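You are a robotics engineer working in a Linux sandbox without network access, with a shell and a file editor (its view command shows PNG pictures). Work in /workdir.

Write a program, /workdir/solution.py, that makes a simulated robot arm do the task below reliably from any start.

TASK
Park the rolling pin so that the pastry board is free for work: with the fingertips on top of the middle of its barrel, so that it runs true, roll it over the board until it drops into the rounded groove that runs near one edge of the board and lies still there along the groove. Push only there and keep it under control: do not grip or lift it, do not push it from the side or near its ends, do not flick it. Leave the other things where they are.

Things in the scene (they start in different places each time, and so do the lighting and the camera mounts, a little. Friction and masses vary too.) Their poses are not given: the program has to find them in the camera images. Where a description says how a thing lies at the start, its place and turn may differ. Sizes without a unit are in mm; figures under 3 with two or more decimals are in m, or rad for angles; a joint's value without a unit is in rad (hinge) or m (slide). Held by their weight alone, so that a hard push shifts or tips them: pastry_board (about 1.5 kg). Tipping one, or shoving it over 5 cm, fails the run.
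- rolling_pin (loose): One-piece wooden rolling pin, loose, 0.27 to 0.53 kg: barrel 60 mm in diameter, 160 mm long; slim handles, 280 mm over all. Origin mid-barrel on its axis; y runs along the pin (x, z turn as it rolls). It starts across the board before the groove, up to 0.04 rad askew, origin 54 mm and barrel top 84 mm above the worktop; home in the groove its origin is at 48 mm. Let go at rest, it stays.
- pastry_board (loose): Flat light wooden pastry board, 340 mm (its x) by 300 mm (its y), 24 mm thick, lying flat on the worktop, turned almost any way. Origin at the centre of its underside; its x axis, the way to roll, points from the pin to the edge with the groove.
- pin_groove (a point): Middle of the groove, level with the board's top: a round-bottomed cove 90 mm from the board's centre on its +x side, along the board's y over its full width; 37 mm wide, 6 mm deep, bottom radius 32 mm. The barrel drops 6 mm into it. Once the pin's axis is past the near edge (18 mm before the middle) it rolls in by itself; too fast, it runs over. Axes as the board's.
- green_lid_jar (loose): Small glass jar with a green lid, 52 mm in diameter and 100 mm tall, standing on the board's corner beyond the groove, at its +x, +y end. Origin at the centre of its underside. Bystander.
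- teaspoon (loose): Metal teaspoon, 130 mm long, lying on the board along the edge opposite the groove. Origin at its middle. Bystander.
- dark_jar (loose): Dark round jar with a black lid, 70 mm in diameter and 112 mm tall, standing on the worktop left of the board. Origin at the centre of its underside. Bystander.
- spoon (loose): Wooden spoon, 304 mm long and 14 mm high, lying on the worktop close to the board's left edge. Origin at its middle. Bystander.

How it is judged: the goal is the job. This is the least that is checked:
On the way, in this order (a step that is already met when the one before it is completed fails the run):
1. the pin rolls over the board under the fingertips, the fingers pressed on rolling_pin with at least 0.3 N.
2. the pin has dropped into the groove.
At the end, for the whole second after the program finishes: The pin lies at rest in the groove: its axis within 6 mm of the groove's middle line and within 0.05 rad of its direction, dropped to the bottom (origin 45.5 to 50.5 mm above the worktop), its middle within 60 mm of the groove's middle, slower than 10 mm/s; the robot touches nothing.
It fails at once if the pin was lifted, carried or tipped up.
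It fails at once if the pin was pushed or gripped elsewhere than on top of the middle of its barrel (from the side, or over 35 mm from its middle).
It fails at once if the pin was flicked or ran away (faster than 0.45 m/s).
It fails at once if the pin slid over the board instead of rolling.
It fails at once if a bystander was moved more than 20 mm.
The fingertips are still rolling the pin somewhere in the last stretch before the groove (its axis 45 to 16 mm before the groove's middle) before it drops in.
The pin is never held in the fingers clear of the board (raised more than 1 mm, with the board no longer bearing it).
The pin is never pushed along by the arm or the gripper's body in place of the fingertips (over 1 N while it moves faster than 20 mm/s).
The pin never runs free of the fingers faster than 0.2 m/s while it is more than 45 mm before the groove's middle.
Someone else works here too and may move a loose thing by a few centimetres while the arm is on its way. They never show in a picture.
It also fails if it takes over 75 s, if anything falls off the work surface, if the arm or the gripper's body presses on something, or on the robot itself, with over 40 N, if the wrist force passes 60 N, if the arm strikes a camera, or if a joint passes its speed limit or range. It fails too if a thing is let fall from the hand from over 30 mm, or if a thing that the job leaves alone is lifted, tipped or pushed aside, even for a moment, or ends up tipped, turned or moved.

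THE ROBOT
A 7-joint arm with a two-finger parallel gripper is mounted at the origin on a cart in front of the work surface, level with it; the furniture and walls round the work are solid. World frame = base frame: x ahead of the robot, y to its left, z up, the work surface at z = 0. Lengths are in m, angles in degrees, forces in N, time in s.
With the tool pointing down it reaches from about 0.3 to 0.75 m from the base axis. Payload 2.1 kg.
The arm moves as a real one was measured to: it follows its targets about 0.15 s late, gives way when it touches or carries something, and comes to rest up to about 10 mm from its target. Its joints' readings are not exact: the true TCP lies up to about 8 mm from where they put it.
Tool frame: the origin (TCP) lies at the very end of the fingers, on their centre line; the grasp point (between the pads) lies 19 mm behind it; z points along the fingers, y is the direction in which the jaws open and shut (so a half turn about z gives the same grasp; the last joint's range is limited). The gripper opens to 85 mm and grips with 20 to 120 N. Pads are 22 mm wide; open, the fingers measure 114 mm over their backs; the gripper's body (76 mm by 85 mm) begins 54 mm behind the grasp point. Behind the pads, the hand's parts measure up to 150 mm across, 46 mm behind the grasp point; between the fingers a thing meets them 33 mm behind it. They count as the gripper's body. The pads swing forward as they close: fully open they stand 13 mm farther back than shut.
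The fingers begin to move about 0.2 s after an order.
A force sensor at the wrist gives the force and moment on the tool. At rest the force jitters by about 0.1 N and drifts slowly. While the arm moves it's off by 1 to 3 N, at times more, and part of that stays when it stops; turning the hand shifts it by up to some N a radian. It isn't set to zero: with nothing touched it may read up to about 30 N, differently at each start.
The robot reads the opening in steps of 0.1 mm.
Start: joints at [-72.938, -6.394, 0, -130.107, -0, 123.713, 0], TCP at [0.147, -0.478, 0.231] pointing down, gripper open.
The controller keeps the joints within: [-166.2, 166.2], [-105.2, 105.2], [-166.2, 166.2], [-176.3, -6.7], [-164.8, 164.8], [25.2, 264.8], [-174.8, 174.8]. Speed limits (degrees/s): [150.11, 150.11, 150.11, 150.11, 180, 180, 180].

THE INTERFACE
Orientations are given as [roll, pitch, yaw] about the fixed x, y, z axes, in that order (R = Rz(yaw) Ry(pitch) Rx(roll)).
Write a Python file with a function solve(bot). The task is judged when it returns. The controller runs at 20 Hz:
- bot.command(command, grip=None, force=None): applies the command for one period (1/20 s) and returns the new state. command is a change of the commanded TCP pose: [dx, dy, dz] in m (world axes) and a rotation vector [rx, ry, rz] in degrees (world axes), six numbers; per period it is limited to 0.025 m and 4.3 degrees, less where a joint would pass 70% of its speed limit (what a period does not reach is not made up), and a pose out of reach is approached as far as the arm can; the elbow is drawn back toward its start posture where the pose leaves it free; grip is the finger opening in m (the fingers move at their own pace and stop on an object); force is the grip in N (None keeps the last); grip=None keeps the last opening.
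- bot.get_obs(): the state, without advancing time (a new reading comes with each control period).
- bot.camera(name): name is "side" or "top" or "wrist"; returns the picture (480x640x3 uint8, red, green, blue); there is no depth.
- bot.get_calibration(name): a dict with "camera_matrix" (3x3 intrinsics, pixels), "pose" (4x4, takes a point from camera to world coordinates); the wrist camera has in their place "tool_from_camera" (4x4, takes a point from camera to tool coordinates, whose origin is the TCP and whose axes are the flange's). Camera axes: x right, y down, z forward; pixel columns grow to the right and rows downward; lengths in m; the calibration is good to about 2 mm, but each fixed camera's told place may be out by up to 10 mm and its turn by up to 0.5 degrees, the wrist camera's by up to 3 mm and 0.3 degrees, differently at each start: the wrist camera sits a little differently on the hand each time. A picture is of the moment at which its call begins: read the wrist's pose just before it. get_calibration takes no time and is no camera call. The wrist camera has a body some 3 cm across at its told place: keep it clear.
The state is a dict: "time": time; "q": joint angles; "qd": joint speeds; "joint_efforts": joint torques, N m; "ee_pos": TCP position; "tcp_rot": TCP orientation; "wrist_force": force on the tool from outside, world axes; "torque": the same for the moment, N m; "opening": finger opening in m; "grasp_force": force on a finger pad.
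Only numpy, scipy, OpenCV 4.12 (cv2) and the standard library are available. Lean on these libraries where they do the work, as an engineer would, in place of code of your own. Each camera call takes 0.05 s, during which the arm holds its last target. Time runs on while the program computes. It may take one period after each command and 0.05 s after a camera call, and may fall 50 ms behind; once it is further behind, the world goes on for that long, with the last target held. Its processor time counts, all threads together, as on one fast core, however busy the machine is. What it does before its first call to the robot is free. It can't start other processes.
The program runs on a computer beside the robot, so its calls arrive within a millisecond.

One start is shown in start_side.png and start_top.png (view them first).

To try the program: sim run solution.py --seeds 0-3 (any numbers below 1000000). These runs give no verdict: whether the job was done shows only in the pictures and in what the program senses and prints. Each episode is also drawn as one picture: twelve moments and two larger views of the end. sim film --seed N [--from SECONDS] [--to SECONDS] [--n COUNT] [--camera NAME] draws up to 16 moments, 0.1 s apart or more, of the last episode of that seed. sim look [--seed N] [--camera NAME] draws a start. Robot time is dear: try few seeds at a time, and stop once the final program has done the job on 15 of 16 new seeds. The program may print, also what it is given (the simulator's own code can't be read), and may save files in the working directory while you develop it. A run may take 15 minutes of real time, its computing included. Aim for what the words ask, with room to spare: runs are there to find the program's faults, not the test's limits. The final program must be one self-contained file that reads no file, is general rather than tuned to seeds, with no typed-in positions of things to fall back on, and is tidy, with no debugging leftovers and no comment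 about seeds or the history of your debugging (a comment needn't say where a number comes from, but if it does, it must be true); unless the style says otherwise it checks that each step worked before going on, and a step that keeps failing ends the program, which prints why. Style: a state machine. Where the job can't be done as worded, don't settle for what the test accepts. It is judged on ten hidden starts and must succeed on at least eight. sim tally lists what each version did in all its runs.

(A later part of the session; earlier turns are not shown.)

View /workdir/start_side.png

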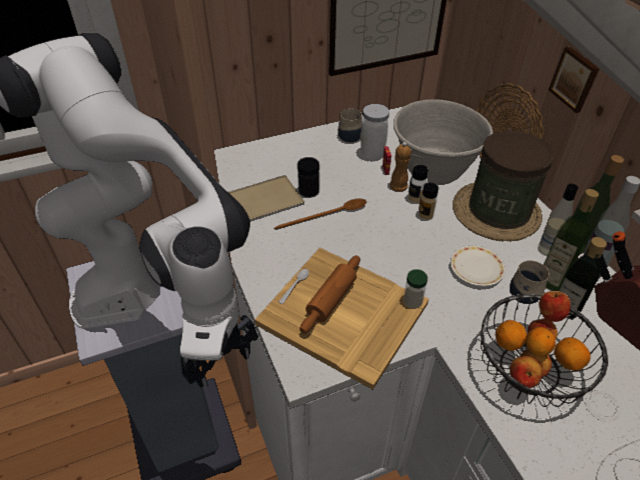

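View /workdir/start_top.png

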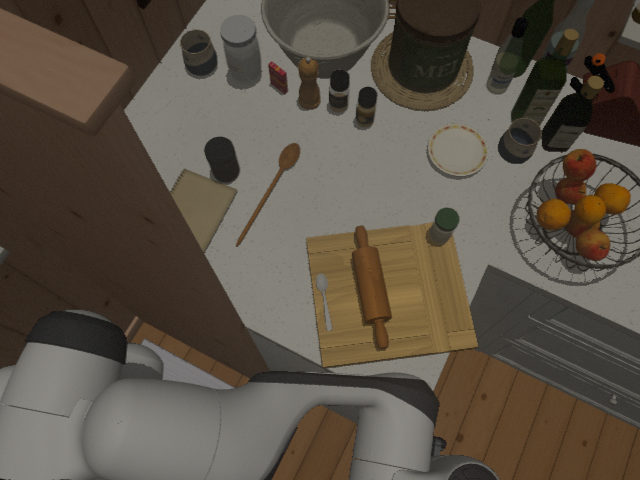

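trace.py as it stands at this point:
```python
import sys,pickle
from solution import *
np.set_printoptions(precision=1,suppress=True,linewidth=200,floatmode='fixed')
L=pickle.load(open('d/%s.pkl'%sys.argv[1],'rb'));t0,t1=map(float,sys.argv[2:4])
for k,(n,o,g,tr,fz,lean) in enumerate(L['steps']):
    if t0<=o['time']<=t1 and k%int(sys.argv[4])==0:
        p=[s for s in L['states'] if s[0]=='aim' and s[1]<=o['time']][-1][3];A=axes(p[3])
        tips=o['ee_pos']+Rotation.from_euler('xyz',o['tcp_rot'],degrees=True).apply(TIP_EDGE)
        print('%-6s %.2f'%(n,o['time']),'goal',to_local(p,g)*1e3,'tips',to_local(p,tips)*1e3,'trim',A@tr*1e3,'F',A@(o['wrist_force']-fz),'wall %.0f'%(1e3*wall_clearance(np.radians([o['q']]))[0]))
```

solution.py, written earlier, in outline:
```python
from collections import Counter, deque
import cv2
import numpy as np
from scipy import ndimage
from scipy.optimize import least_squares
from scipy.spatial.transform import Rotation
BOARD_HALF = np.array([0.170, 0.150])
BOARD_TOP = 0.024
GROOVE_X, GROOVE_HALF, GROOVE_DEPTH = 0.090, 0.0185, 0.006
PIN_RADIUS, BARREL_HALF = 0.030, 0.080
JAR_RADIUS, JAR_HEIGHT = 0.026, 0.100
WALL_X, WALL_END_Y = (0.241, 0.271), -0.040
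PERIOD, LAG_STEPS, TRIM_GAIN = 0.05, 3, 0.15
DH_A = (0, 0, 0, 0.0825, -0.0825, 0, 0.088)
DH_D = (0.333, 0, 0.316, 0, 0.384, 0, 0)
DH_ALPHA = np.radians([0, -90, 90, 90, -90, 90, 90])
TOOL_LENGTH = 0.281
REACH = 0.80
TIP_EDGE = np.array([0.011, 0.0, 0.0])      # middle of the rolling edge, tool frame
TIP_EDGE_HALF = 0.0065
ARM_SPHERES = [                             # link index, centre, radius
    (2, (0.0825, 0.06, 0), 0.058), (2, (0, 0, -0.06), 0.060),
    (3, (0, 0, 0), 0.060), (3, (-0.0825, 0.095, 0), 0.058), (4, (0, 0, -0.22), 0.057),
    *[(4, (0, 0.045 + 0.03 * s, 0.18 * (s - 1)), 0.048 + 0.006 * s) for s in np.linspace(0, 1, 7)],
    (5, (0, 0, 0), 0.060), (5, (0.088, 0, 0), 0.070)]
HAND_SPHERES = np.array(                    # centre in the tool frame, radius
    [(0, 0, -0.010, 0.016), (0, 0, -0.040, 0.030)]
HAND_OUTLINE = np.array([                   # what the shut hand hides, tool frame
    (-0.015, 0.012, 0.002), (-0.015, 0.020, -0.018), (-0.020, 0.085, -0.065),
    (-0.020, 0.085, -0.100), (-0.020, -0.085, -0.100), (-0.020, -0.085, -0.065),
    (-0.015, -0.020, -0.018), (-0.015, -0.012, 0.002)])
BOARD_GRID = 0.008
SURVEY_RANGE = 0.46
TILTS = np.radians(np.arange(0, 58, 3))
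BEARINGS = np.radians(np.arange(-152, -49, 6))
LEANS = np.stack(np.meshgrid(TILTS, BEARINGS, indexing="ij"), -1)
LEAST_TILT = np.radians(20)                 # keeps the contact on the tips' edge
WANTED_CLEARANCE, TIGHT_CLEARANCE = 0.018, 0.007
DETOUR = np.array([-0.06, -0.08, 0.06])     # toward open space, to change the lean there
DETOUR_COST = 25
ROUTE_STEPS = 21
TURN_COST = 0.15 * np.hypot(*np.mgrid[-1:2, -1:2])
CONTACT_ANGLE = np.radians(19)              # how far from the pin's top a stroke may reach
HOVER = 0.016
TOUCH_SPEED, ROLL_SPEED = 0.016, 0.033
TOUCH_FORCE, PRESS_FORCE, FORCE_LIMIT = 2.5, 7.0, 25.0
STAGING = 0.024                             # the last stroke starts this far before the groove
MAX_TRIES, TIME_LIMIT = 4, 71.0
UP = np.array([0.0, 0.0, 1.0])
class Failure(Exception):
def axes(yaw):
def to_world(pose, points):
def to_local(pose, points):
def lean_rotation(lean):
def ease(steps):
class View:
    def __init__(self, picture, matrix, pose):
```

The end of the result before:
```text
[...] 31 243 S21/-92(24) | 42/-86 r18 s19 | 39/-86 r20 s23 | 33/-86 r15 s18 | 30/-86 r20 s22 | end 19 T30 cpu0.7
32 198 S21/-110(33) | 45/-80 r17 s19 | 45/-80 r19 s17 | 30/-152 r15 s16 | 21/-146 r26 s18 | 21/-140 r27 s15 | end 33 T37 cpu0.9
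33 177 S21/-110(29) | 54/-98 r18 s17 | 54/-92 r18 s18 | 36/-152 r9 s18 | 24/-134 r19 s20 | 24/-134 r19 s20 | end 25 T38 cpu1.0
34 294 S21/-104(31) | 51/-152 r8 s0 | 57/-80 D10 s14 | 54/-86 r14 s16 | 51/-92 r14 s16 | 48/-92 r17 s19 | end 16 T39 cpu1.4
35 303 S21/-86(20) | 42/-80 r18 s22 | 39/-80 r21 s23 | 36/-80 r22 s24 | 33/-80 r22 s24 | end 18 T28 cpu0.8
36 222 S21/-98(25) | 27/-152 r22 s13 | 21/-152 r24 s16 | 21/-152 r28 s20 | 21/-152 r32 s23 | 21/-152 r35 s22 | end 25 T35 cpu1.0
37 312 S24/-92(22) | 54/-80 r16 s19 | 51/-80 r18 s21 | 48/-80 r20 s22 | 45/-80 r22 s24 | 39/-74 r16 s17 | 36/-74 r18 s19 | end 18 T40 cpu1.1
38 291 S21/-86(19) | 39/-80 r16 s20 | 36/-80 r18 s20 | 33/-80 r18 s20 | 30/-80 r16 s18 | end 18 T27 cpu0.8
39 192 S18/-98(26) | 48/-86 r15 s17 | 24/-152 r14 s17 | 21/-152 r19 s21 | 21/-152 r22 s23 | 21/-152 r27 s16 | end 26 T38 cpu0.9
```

```bash
cd /workdir; cat > summ.py <<'E'
import sys,pickle,itertools
from solution import *
np.set_printoptions(precision=1,suppress=True,linewidth=200,floatmode='fixed')
for name in sys.argv[1:]:
    L=pickle.load(open('d/%s.pkl'%name,'rb'));S=L['states'];st=L['steps']
    q=np.radians([s[1]['q'] for s in st]);W=wall_clearance(q);t=np.array([s[1]['time'] for s in st])
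    R=Rotation.from_euler('xyz',[s[1]['tcp_rot'] for s in st],degrees=True);tcp=np.array([s[1]['ee_pos'] for s in st]);tips=tcp+R.apply(TIP_EDGE);F=np.array([s[1]['wrist_force']-s[4] for s in st]);N=np.array([s[0] for s in st])
    sv=[s for s in S if s[0]=='survey']
    if not sv: print(name,'no survey');continue
    jar=sv[0][4];hand=tcp[:,None]+HAND_SPHERES[:,:3]@R.as_matrix().transpose(0,2,1)-jar
    J=(np.hypot(np.maximum(np.linalg.norm(hand[...,:2],axis=-1)-JAR_RADIUS,0),np.maximum(hand[...,2],0))-HAND_SPHERES[:,3]).min()
    W7=link_frames(q)[6][:,:3,3];B=np.hypot(np.maximum(np.linalg.norm(W7[:,:2]-[.78,-.58],axis=1)-.15,0),np.maximum(W7[:,2]-.22,0)).min()-.09
    print(name,'T %.1f'%t[-1],'board',np.r_[sv[0][2][:2]*1e3,np.degrees(sv[0][2][3])],'vs find',(sv[0][2]-S[0][2])[:2]*1e3,'wall %.0f@%.1f jar %.0f bowl %.0f'%(W.min()*1e3,t[W.argmin()],J*1e3,B*1e3),'cal',(L['pics'][-1]['cit']-L['wc']['tool_from_camera'])[:2,3]*1e3,'jarmoved %.0f'%(1e3*np.linalg.norm(sv[-1][4]-jar)),'q7 %.0f'%np.degrees(abs(q[:,6]).max()))
    for i,s in enumerate(S):
        if s[0]=='survey' and s[3] is not None: print('   survey %.1f pin'%s[1],to_local(s[2],s[3][:3])*1e3-[90,0,0],'skew %.3f'%(s[3][3]-s[2][3]))
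        if s[0]!='roll':continue
        k=Stroke.__new__(Stroke);k.__dict__=s[6];m=(t>S[i-1][1]-.01)&(t<=s[1]);P=to_local(k.pin,tips[m])
        nx=[x for x in S[i:] if x[0] in('aim','survey') and x[3] is not None]
        adv=to_local(k.pin,nx[0][3][:3]) if nx else np.zeros(3)
        a0=k.phase_at(tips[m][0]);a1=k.phase_at(tips[m][-1]-to_world(k.pin,[adv[0],0,0])+k.pin[:3]);ang=lambda a:np.degrees((a-np.clip(a,-k.flat,k.flat))/.03)
        h=[x for x in S[:i] if x[0]=='hover'][-1];hm=(N=='hover')&(t<=h[1])&(t>S[S.index(h)-1][1]) if 0 else (N=='hover')&(t<=h[1])&(t>h[1]-2.5)
        print('   %4.1f to %5.1f lean'%(s[1],k.to_groove*1e3),np.degrees(k.lean).round().astype(int),'plan %.1f got'%(to_local(k.pin,s[3][:3])[0]*1e3),adv[:2]*1e3,'ang %.0f..%.0f'%(ang(a0),ang(a1)),'y',np.array([P[:,1].min(),P[:,1].max()])*1e3,'z',np.array([P[0,2],P[:,2].max(),P[-1,2]])*1e3,'Fz',np.array([F[m][4:,2].min(),F[m][:,2].max()]),'Fh %.1f'%np.linalg.norm(F[m][:,:2],axis=1).max(),'v %.0f'%(abs(np.diff(P[:,0])).max()*2e4),'hover %.0f'%((tips[hm,2].min()-P[:,2].max()-k.pin[2])*1e3))
E
cat > go.sh <<'E'
cat solution.py harness.py > dev.py; : > out.txt
for s in "$@"; do sim run dev.py --seeds $s >> out.txt; done; grep -v 'drawn\|^[0-9]* run\|printed' out.txt; python summ.py $(grep -o 'run_[0-9]*' out.txt)
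E
sh go.sh 6 15 22 11
```

```text
seed 6: ran (28.42 s, 1.57 s of it while the program computed)
  peaks (forces smoothed over 0.04 s; joint_speed as a share of its limit): {'wrist_N': 1.08, 'joint_speed': 0.23}
    the pin or the board is not where it was: trying again
    the pin or the board is not where it was: trying again
    the pin or the board is not where it was: trying again
    stopped: the pin or the board is not where it was (4 tries)
    log run_00112326
seed 15: ran (34.16 s, 1.31 s of it while the program computed)
  peaks (forces smoothed over 0.04 s; joint_speed as a share of its limit): {'wrist_N': 7.07, 'joint_speed': 0.26}
    the pin has moved under the hand: trying again
    the pin or the board is not where it was: trying again
    the pin has moved under the hand: trying again
    the pin or the board is not where it was: trying again
    the pin has moved under the hand: trying again
    the pin or the board is not where it was: trying again
    stopped: the pin has moved under the hand (4 tries)
    log run_00112018
seed 22: ran (24.17 s, 1.67 s of it while the program computed)
  peaks (forces smoothed over 0.04 s; joint_speed as a share of its limit): {'wrist_N': 1.21, 'joint_speed': 0.26}
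    the pin or the board is not where it was: trying again
    the pin or the board is not where it was: trying again
    the pin or the board is not where it was: trying again
    stopped: the pin or the board is not where it was (4 tries)
    log run_00129610
seed 11: ran (43.31 s, 1.71 s of it while the program computed)
  peaks (forces smoothed over 0.04 s; joint_speed as a share of its limit): {'wrist_N': 11.76, 'joint_speed': 0.27}
    the pin or the board is not where it was: trying again
    the pin has moved under the hand: trying again
    the pin or the board is not where it was: trying again
    the pin has moved under the hand: trying again
    the pin or the board is not where it was: trying again
    the pin has moved under the hand: trying again
    stopped: the pin or the board is not where it was (4 tries)
    log run_00105051
run_00112326 T 27.0 board [ 572.2 -183.9  262.0] vs find [ 0.2 -7.9] wall 26@5.8 jar 58 bowl 36 cal [-2.6  1.2] jarmoved 3 q7 72
   survey 4.4 pin [-75.0  -8.6  28.1] skew -0.018
   survey 10.7 pin [-74.7  -8.7  28.6] skew -0.017
   survey 17.3 pin [-74.7  -8.7  28.4] skew -0.016
   survey 23.8 pin [-74.6  -8.7  28.6] skew -0.016
run_00112018 T 32.8 board [ 582.6 -203.8  114.6] vs find [  2.6 -11.8] wall 27@5.6 jar 158 bowl -23 cal [-1.8 -2.0] jarmoved 18 q7 72
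   survey 4.4 pin [-111.3  -16.1   26.8] skew -0.015
   survey 12.4 pin [-111.0  -17.0   25.0] skew -0.015
   survey 20.2 pin [-109.6  -17.4   25.3] skew -0.015
   survey 28.1 pin [-108.3  -18.0   25.0] skew -0.015
run_00129610 T 22.8 board [ 510.2 -279.9  295.7] vs find [10.2 -7.9] wall 34@5.0 jar 89 bowl 77 cal [-2.2  0.8] jarmoved 3 q7 48
   survey 4.0 pin [-126.8   21.0   25.3] skew 0.026
   survey 9.4 pin [-126.7   21.0   25.8] skew 0.025
   survey 14.8 pin [-126.8   21.1   25.4] skew 0.026
   survey 20.2 pin [-126.8   21.1   25.2] skew 0.024
run_00105051 T 41.9 board [ 543.3 -230.2  109.8] vs find [ 19.3 -14.2] wall 28@5.0 jar 127 bowl 16 cal [-3.3  1.1] jarmoved 17 q7 59
   survey 4.0 pin [-153.8   16.1   26.6] skew -0.029
   10.1 to 151.1 lean [ 39 -80] plan 17.7 got [16.5 -2.6] ang -11..29 y [-1.2  1.8] z [30.5 30.8 27.8] Fz [ 5.6 11.3] Fh 4.3 v 72 hover 10
   15.2 to 135.8 lean [ 45 -80] plan 18.6 got [18.1 -1.0] ang -13..27 y [-1.7 -0.0] z [30.8 31.1 28.3] Fz [ 4.3 10.4] Fh 3.7 v 86 hover 13
   19.9 to 118.2 lean [ 48 -80] plan 18.8 got [18.8 -0.0] ang -13..26 y [-1.8  0.2] z [30.6 31.0 28.4] Fz [ 4.2 10.6] Fh 3.4 v 81 hover 13
   survey 24.3 pin [-99.9   8.3  26.3] skew -0.026
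   survey 31.1 pin [-100.2    8.0   26.6] skew -0.024
   survey 37.7 pin [-100.2    7.9   26.3] skew -0.023
```

```bash
cd /workdir; cat > vis.py <<'E'
import sys,pickle
from solution import *
np.set_printoptions(precision=1,suppress=True,linewidth=200,floatmode='fixed')
def view(P):
    o=P['obs'];T=np.eye(4);R=Rotation.from_euler('xyz',o['tcp_rot'],degrees=True);T[:3,:3]=R.as_matrix();T[:3,3]=o['ee_pos']
    v=View(P['im'],P['cal']['camera_matrix'],T@P['cit']);v.hide(T[:3,3]+R.apply(HAND_OUTLINE));return v
if __name__=='__main__':
  ims=[]
  for a in sys.argv[1:]:
    n,ks=a.split(':');L=pickle.load(open('d/run_%s.pkl'%n,'rb'));print([(i,p['state']) for i,p in enumerate(L['pics'])])
    for k in ks.split(','):
        P=L['pics'][int(k)];v=view(P);im=P['im'].copy()
        p,s,sh=fit_outline(v,v.red,pin_outline,P['pin'],np.array([.02,.02,.003,.1]),(.014,.008,.004))
        b,s2,sh2=fit_board(v,P['board'],(0.003, 0.003, 0.002, 0.01), (0.01, 0.005))
        print(n,k,P['state'],to_local(P['pin'],p[:3])*1e3,s,sh,to_local(P['board'],b[:3])*1e3,s2,sh2)
        for pose,f,c in((b,board_outline,(0,0,255)),(p,pin_outline,(0,255,0)),(P['pin'],pin_outline,(255,255,255))):
            for uv in v.project(to_world(pose,f(to_local(pose,v.pose[:3,3]))[0])): cv2.circle(im,tuple(int(round(x)) for x in uv),1,c,-1)
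        im[v.clear==0,2]=120;ims.append(im)
  while len(ims)%3: ims.append(ims[0]*0)
  cv2.imwrite('m.png',np.vstack([np.hstack(ims[i:i+3]) for i in range(0,len(ims),3)])[...,::-1])
E
python vis.py 00112326:3 00112018:3,4,5 00129610:4 00105051:3,4,9,12
```

View /workdir/m.png

```text
[(0, 'find'), (1, 'survey'), (2, 'aim'), (3, 'aim'), (4, 'survey'), (5, 'aim'), (6, 'survey'), (7, 'aim'), (8, 'survey'), (9, 'aim')]
00112326 3 aim [-1.0 -0.2 -0.1] 4 1.0 [-3.2 -3.5  2.1] 55 0.9818181818181818
[(0, 'find'), (1, 'survey'), (2, 'aim'), (3, 'aim'), (4, 'close_in'), (5, 'aim'), (6, 'survey'), (7, 'aim'), (8, 'close_in'), (9, 'aim'), (10, 'survey'), (11, 'aim'), (12, 'close_in'), (13, 'aim'), (14, 'survey'), (15, 'aim'), (16, 'close_in')]
00112018 3 aim [ 6.0 -4.9  0.4] 16 1.0 [-0.1  0.5  4.7] 51 0.7058823529411765
00112018 4 close_in [-0.2 -0.5  0.2] 13 1.0 [-0.2 -0.1  0.3] 50 0.7
00112018 5 aim [-0.1  0.3  0.2] 11 1.0 [-1.3 -0.5  1.3] 44 0.75
[(0, 'find'), (1, 'find'), (2, 'survey'), (3, 'aim'), (4, 'aim'), (5, 'survey'), (6, 'aim'), (7, 'survey'), (8, 'aim'), (9, 'survey'), (10, 'aim')]
00129610 4 aim [-5.6  3.4  0.3] 10 1.0 [-4.7 -0.5  3.7] 46 0.9347826086956522
[(0, 'find'), (1, 'survey'), (2, 'aim'), (3, 'aim'), (4, 'close_in'), (5, 'aim'), (6, 'close_in'), (7, 'aim'), (8, 'close_in'), (9, 'aim'), (10, 'survey'), (11, 'aim'), (12, 'close_in'), (13, 'aim'), (14, 'survey'), (15, 'aim'), (16, 'close_in'), (17, 'aim'), (18, 'survey'), (19, 'aim'), (20, 'close_in'), (21, 'aim')]
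00105051 3 aim [ 7.6 -0.7  7.1] 39 1.0 [ 4.8 -0.5  4.0] 68 0.7794117647058824
00105051 4 close_in [-0.1  0.0  0.1] 31 1.0 [ 0.4  0.2 -0.3] 65 0.8153846153846154
00105051 9 aim [-0.2 -1.6  0.2] 14 1.0 [0.8 0.5 0.4] 53 0.8113207547169812
00105051 12 close_in [ 0.2 -0.4  0.3] 15 1.0 [ 0.4  0.5 -0.3] 53 0.7735849056603774
```

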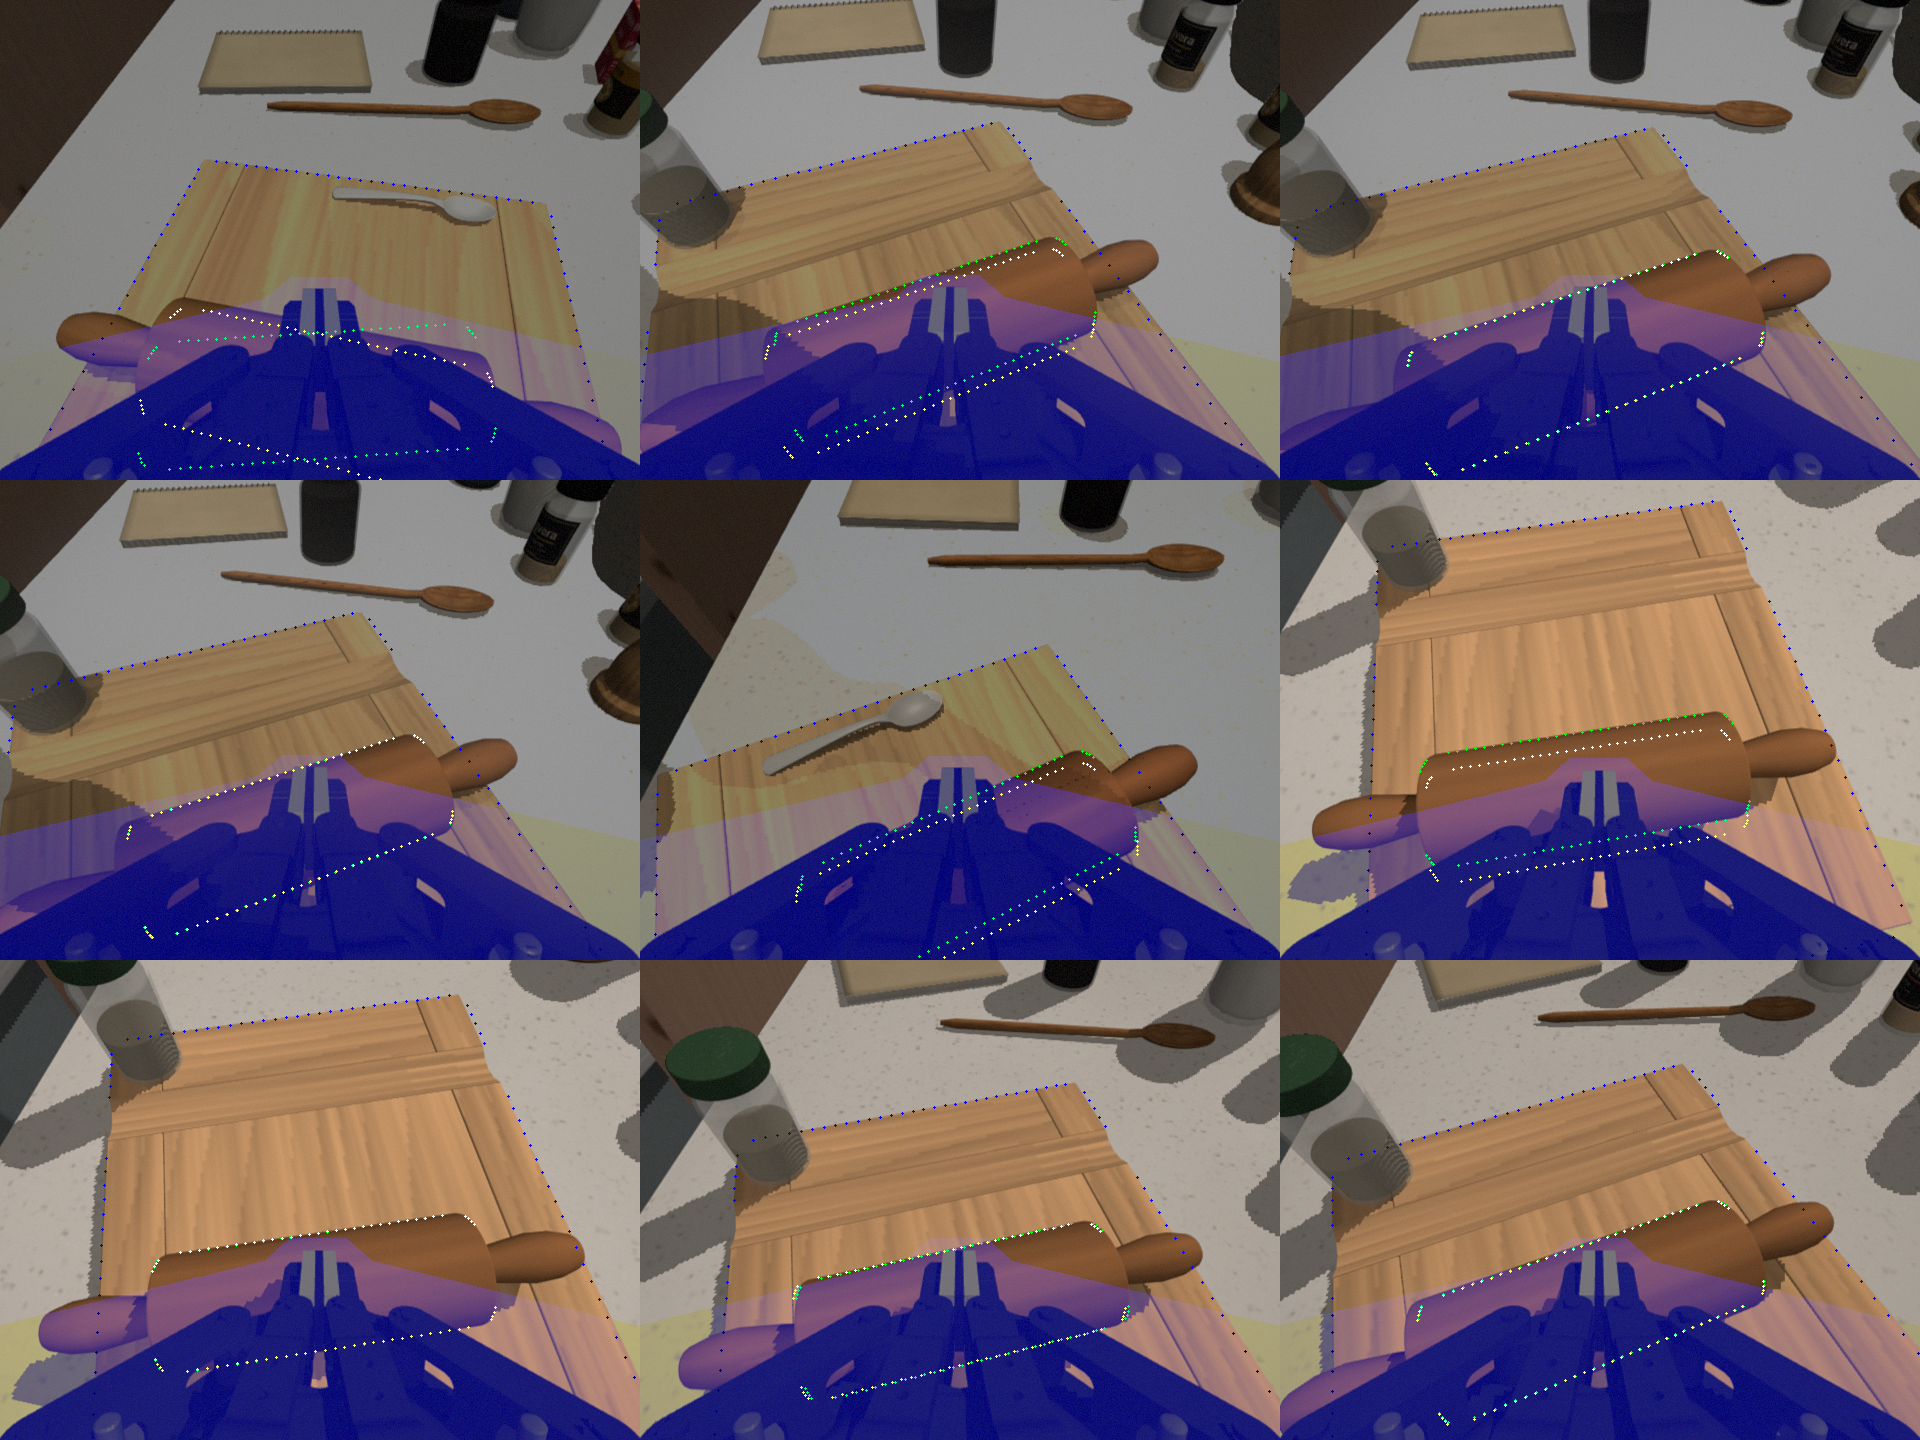

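```bash
cd /workdir; python show.py run_00112018 >/dev/null; python trace.py run_00105051 13 16 2; sim film --seed 15 --from 4.5 --to 8 --n 4 --camera side; sim film --seed 15 --from 4.5 --to 8 --n 4 --camera top
```

View /workdir/m.png

```text
touch  13.05 goal [-9.2 -0.0 35.2] tips [-9.8 -0.8 37.1] trim [-0.0 -5.9  1.3] F [-0.1 -0.4  0.2] wall 62
touch  13.15 goal [-9.2 -0.0 33.6] tips [-9.9 -0.9 36.6] trim [ 0.2 -5.7  1.1] F [ 0.0 -0.1  0.3] wall 62
touch  13.25 goal [-9.2 -0.0 32.0] tips [-9.4 -0.7 35.1] trim [ 0.4 -5.4  0.7] F [0.3 0.2 0.4] wall 62
touch  13.35 goal [-9.2 -0.0 30.4] tips [-8.6 -0.3 33.0] trim [ 0.4 -5.2  0.3] F [ 0.1 -0.3 -0.3] wall 62
touch  13.45 goal [-9.2 -0.0 28.8] tips [-7.9  0.1 31.1] trim [ 0.1 -5.2  0.0] F [-0.1 -0.5  0.4] wall 63
roll   13.55 goal [-7.9 -0.0 27.8] tips [-8.2 -0.2 31.0] trim [-0.3 -5.2 -0.1] F [-0.5  1.1  1.6] wall 63
roll   13.65 goal [-7.9 -0.0 26.9] tips [-8.1 -0.2 30.8] trim [-0.6 -5.1 -0.1] F [-0.4  1.2  4.2] wall 63
roll   13.75 goal [-7.3  0.0 26.4] tips [-8.1 -0.2 30.8] trim [-0.5 -5.1 -0.1] F [-0.4  1.3  4.3] wall 63
roll   13.85 goal [-5.8  0.0 26.1] tips [-8.1 -0.2 30.8] trim [-0.4 -5.0 -0.1] F [-0.3  1.3  4.3] wall 63
roll   13.95 goal [-3.2 -0.0 25.8] tips [-8.2 -0.2 30.8] trim [-0.0 -5.0 -0.1] F [-0.4  1.3  4.6] wall 63
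roll   14.05 goal [ 0.1  0.0 25.6] tips [-7.5 -0.3 30.6] trim [ 0.8 -4.9 -0.1] F [-0.6  2.9  8.4] wall 63
roll   14.15 goal [ 4.1 -0.0 26.1] tips [-5.9 -1.1 30.6] trim [ 2.2 -4.8 -0.1] F [-1.3  3.4 10.4] wall 63
roll   14.25 goal [ 8.4  0.0 26.8] tips [-1.8 -1.7 30.8] trim [ 4.1 -4.4 -0.1] F [-0.9  2.6  9.2] wall 62
roll   14.35 goal [12.9 -0.0 27.0] tips [ 5.5 -1.4 31.1] trim [ 5.7 -3.9 -0.1] F [0.2 1.0 4.9] wall 61
roll   14.45 goal [17.3  0.0 26.5] tips [13.7 -1.3 30.8] trim [ 6.3 -3.5 -0.1] F [0.7 0.9 5.9] wall 59
roll   14.55 goal [21.2  0.0 26.0] tips [20.2 -1.2 30.3] trim [ 5.8 -3.1 -0.1] F [-0.1  0.9  5.2] wall 57
roll   14.65 goal [24.6  0.0 25.2] tips [24.8 -1.1 29.8] trim [ 4.9 -2.7 -0.1] F [ 0.9 -0.0  5.0] wall 55
roll   14.75 goal [27.1 -0.0 24.5] tips [28.2 -1.0 29.2] trim [ 3.8 -2.4 -0.1] F [ 1.2 -0.5  4.7] wall 54
roll   14.85 goal [28.6  0.0 23.8] tips [30.6 -1.0 28.8] trim [ 2.7 -2.1 -0.1] F [ 1.5 -0.8  5.2] wall 53
roll   14.95 goal [29.1  0.0 23.4] tips [32.1 -1.0 28.5] trim [ 1.7 -1.8 -0.1] F [ 1.0 -1.1  5.6] wall 52
roll   15.05 goal [29.1  0.0 23.1] tips [32.7 -1.0 28.3] trim [ 0.6 -1.5 -0.1] F [ 1.1 -0.9  5.6] wall 52
roll   15.15 goal [29.1  0.0 22.9] tips [32.7 -1.0 28.3] trim [-0.5 -1.2 -0.1] F [ 1.1 -0.7  6.0] wall 52
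lift   15.25 goal [29.1  0.0 24.4] tips [32.7 -1.0 28.3] trim [-1.5 -0.9 -0.1] F [ 1.2 -1.1  5.9] wall 52
lift   15.35 goal [29.1  0.0 28.7] tips [32.2 -0.9 28.5] trim [-2.6 -0.6 -0.1] F [ 1.2 -1.6  4.8] wall 52
lift   15.45 goal [29.1  0.0 34.5] tips [30.9 -1.0 29.1] trim [-3.4 -0.3 -0.1] F [ 0.1 -1.3  1.3] wall 52
lift   15.55 goal [29.1  0.0 40.4] tips [28.8 -0.5 30.5] trim [-3.8 -0.0 -0.1] F [ 0.2 -0.5 -0.7] wall 52
lift   15.65 goal [29.1  0.0 44.7] tips [26.3  0.0 33.6] trim [-3.5  0.1 -0.1] F [ 0.2 -0.8 -0.1] wall 52
lift   15.75 goal [29.1  0.0 46.2] tips [24.1 -0.5 38.2] trim [-2.5  0.1 -0.1] F [-0.4  0.3  0.3] wall 51
lift   15.85 goal [29.1  0.0 46.2] tips [22.6 -1.2 42.0] trim [-0.8  0.3  1.7] F [-0.1  0.2  0.7] wall 50
lift   15.95 goal [29.1  0.0 46.2] tips [22.4 -1.2 43.7] trim [1.2 0.6 2.8] F [-0.2 -0.6  0.1] wall 50
picture: /workdir/pics/part_1_15.png
picture: /workdir/pics/part_2_15.png
```

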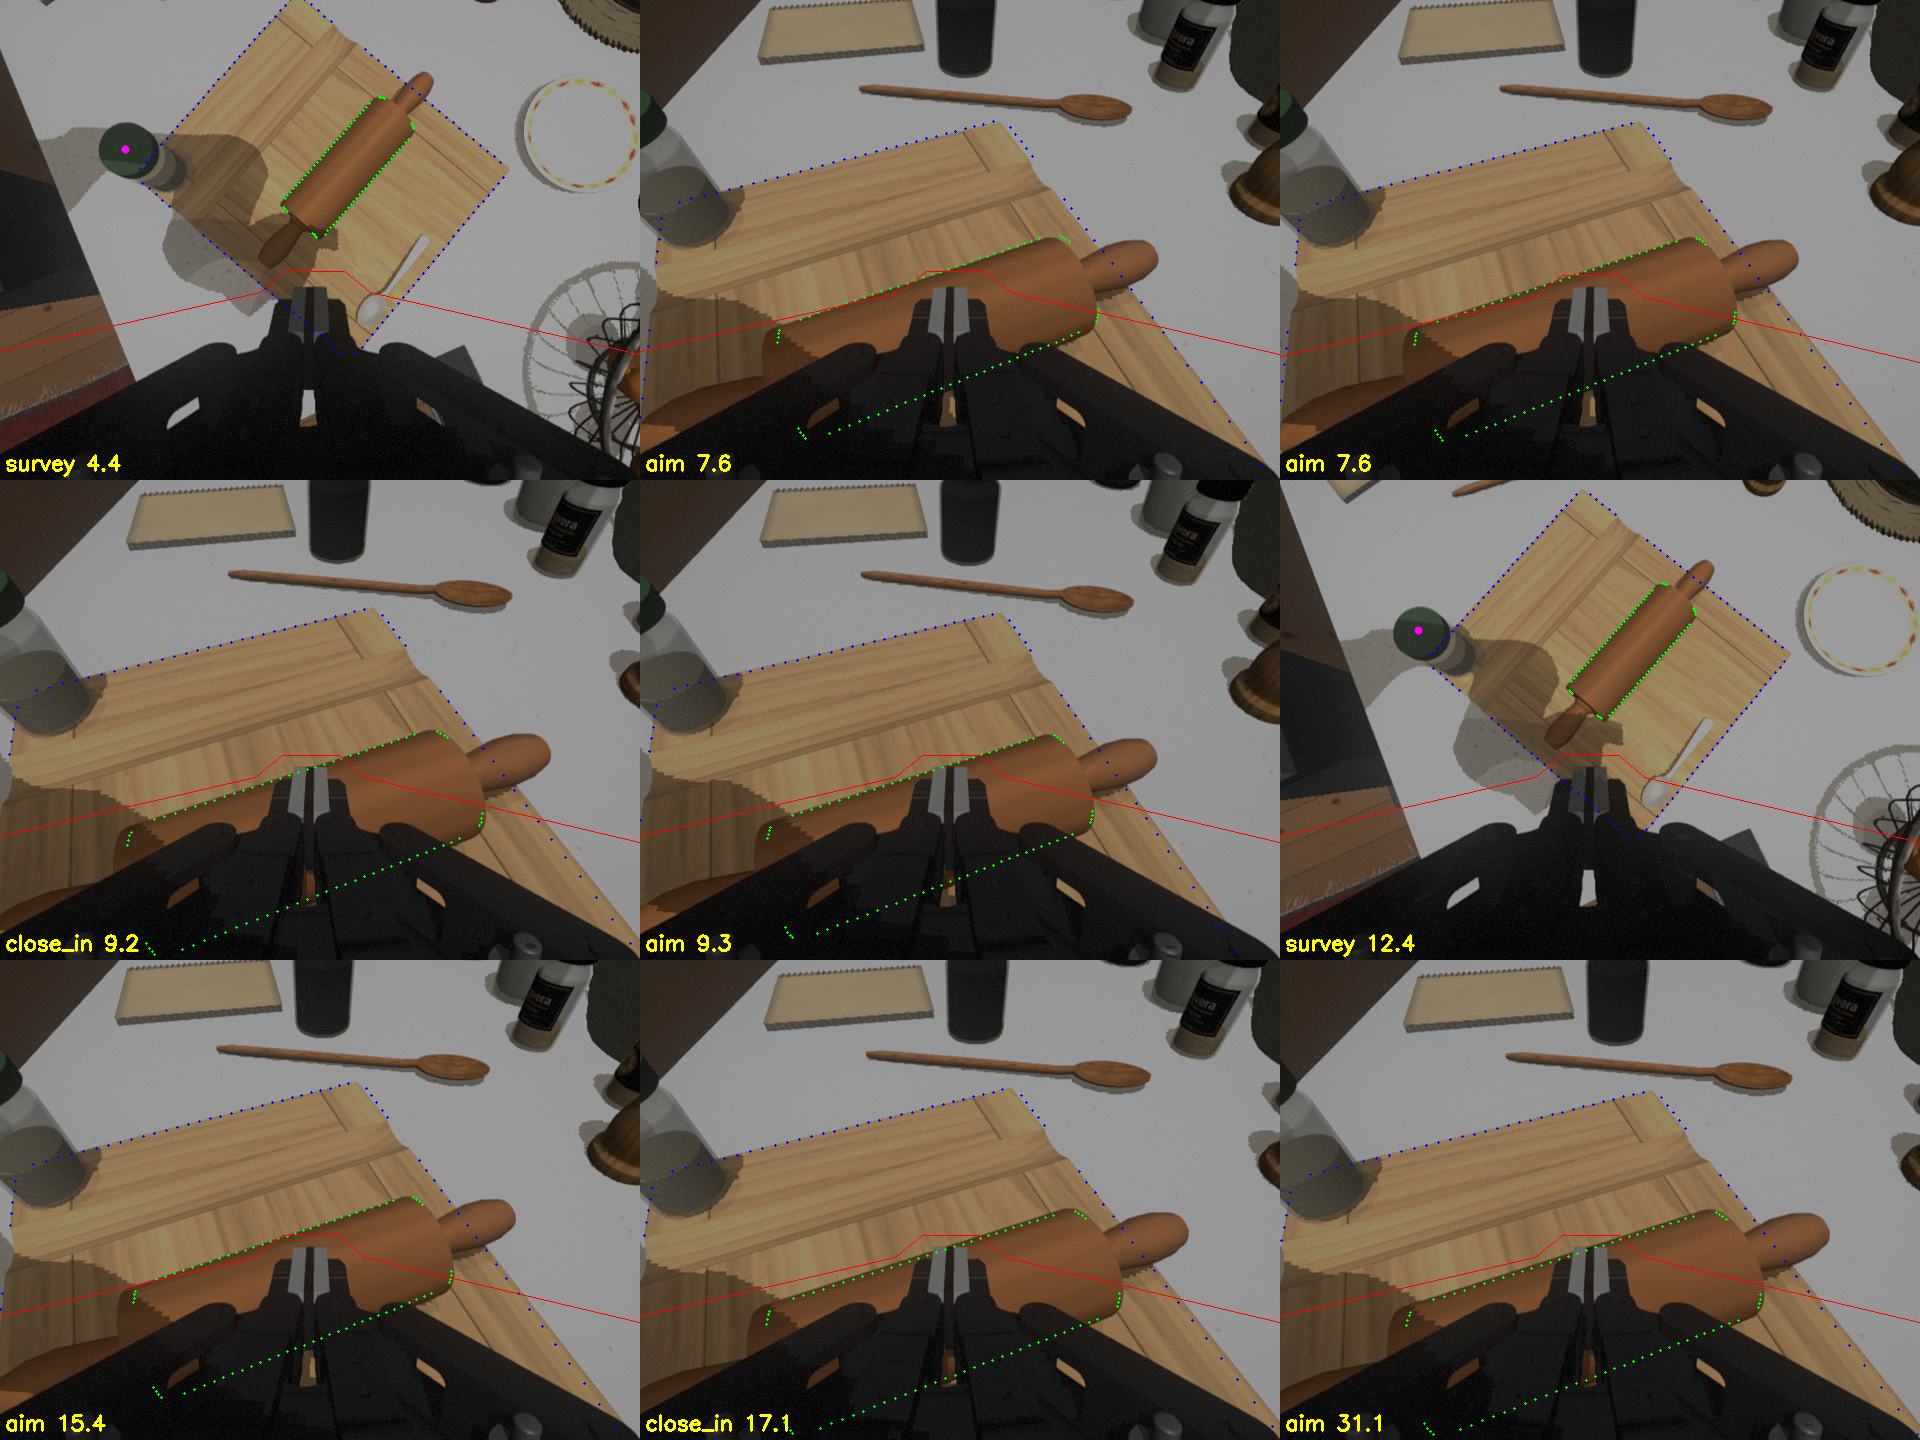

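View /workdir/pics/part_1_15.png

View /workdir/pics/part_2_15.png

```bash
cd /workdir; python - <<'E'
import pickle
from solution import *
D=pickle.load(open('d/p2.pkl','rb'));o=[]
for n,(x,y) in(('top',(440,90)),('side',(430,240))):
    im=D[n][1][y:y+210,x:x+200];o.append(cv2.resize((255*(im/255)**.7).astype(np.uint8),None,fx=4,fy=4,interpolation=cv2.INTER_CUBIC))
cv2.imwrite('w.png',np.hstack(o)[...,::-1])
E
```

View /workdir/w.png

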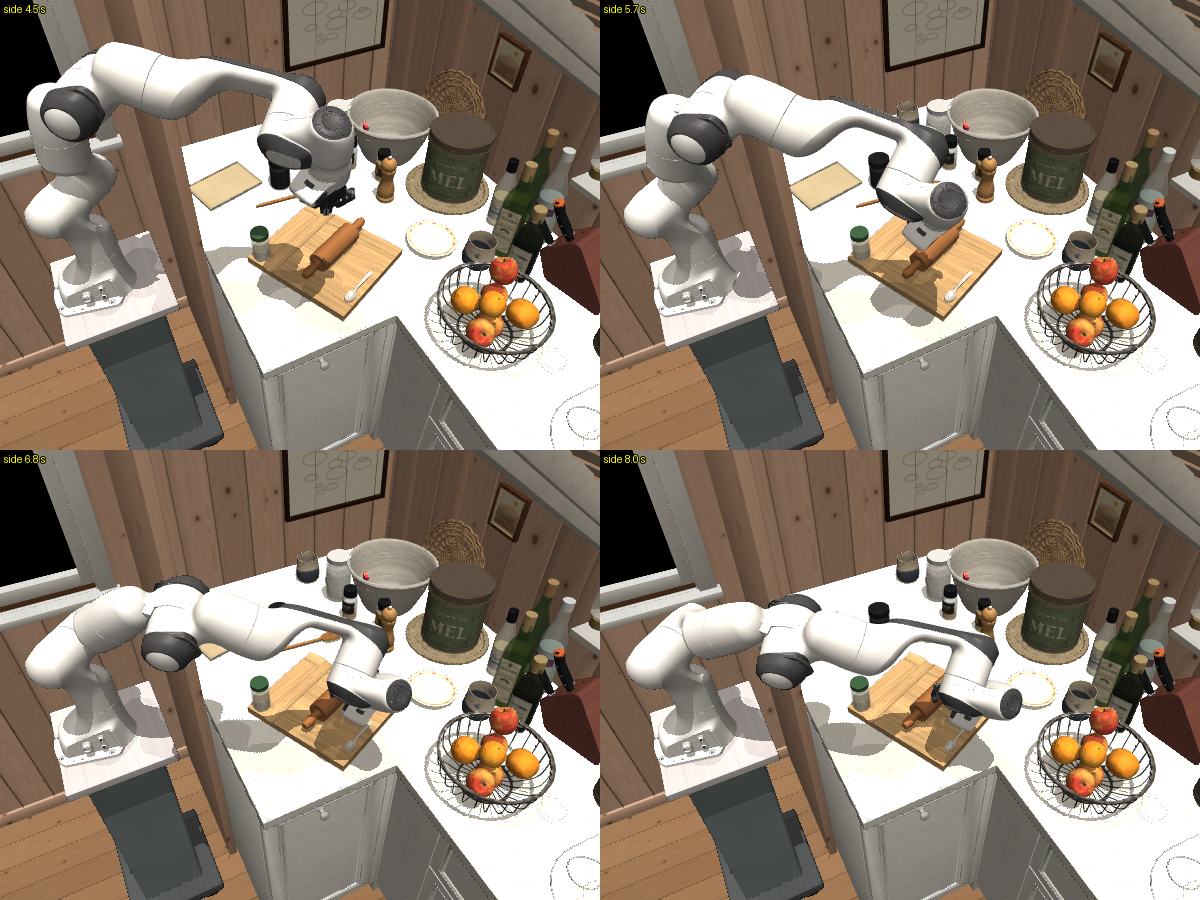

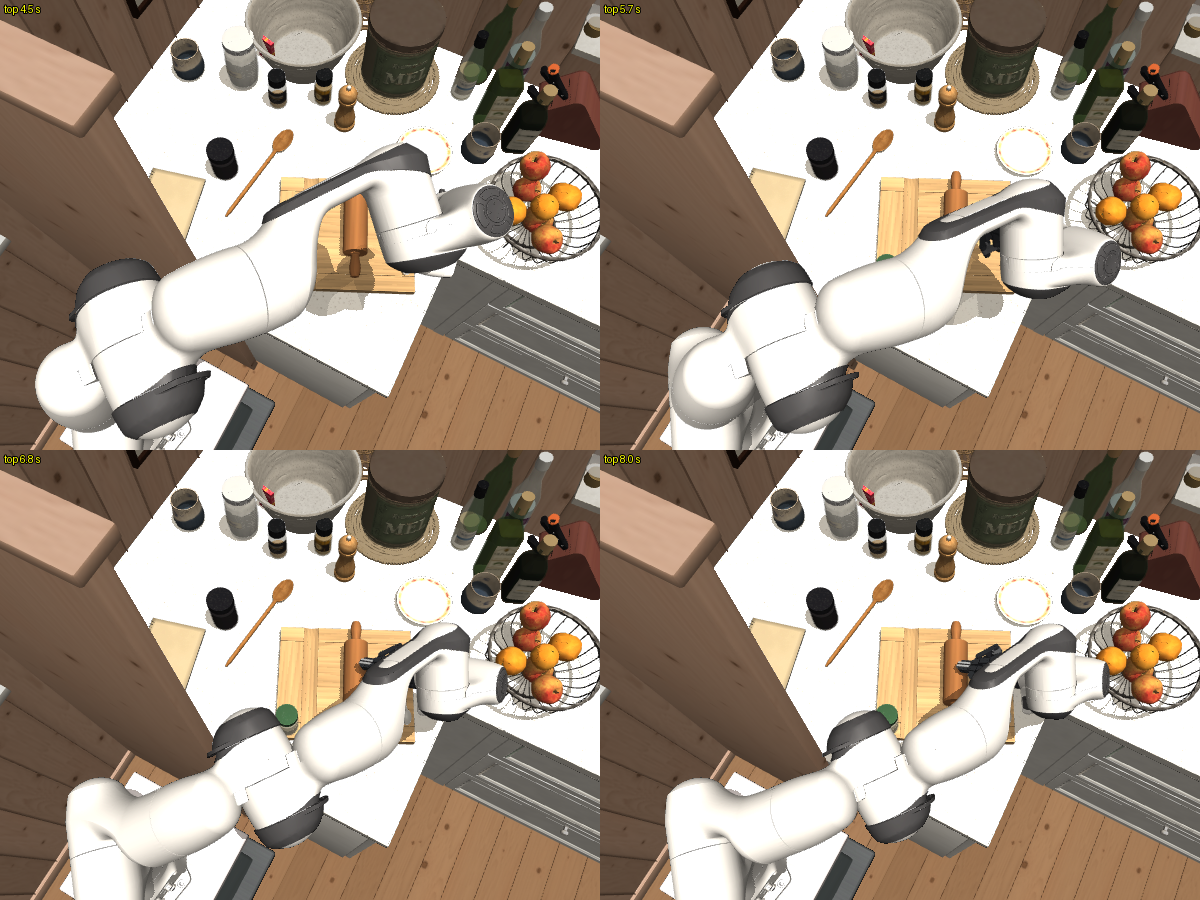

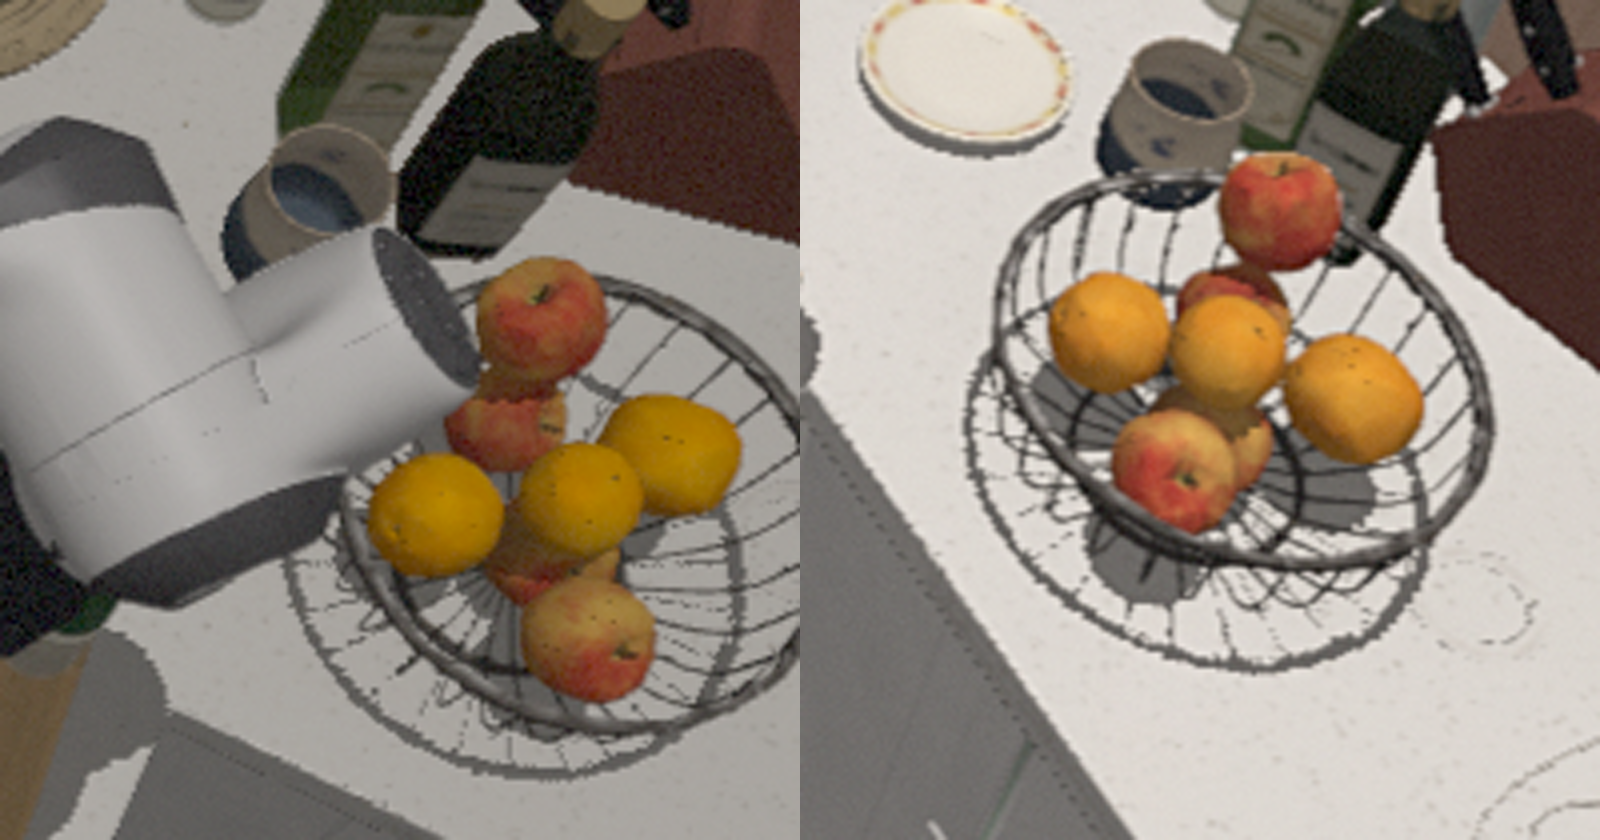

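```bash
cd /workdir; python - <<'E'
import pickle,numpy as np,cv2
np.set_printoptions(precision=3,suppress=True)
D=pickle.load(open('d/p2.pkl','rb'))
def ray(n,u,v):
    c=D[n][0];x,y=(440,90) if n=='top' else (430-200,240)
    return c['pose'][:3,3],c['pose'][:3,:3]@np.linalg.solve(c['camera_matrix'],[u/4+x,v/4+y,1])
for a,b in(((435,515),(1108,332)),((540,315),(1280,208)),((588,635),(1172,470)),((580,497),(1228,350)),((670,452),(1355,398))):
    (o,d),(p,e)=ray('top',*a),ray('side',*b);t=np.linalg.lstsq(np.c_[d,-e],p-o)[0];print(o+t[0]*d,p+t[1]*e)
for z in(.12,.15,.18):
  for n,pts in(('top',[(342,500),(400,620),(520,705),(650,730),(770,680),(600,285),(750,355)]),('side',[(997,320),(1060,200),(1170,172),(1400,260),(1487,420),(1320,565),(1100,495)])):
    P=np.array([o+d*(z-o[2])/d[2] for o,d in[ray(n,*p) for p in pts]])[:,:2];s=np.linalg.lstsq(np.c_[2*P,np.ones(7)],(P**2).sum(1))[0];print(z,n,s[:2],np.sqrt(s[2]+s[:2]@s[:2]).round(3))
E
```

```text
[ 0.806 -0.546  0.078] [ 0.805 -0.545  0.077]
[ 0.914 -0.544  0.137] [ 0.913 -0.544  0.137]
[ 0.771 -0.643  0.091] [ 0.769 -0.642  0.09 ]
[ 0.83  -0.604  0.12 ] [ 0.83  -0.604  0.12 ]
[ 0.898 -0.647  0.091] [ 0.897 -0.647  0.09 ]
0.12 top [ 0.833 -0.608] 0.134
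0.12 side [ 0.832 -0.609] 0.134
0.15 top [ 0.816 -0.6  ] 0.13
0.15 side [ 0.81  -0.622] 0.13
0.18 top [ 0.798 -0.593] 0.127
0.18 side [ 0.787 -0.635] 0.126
```

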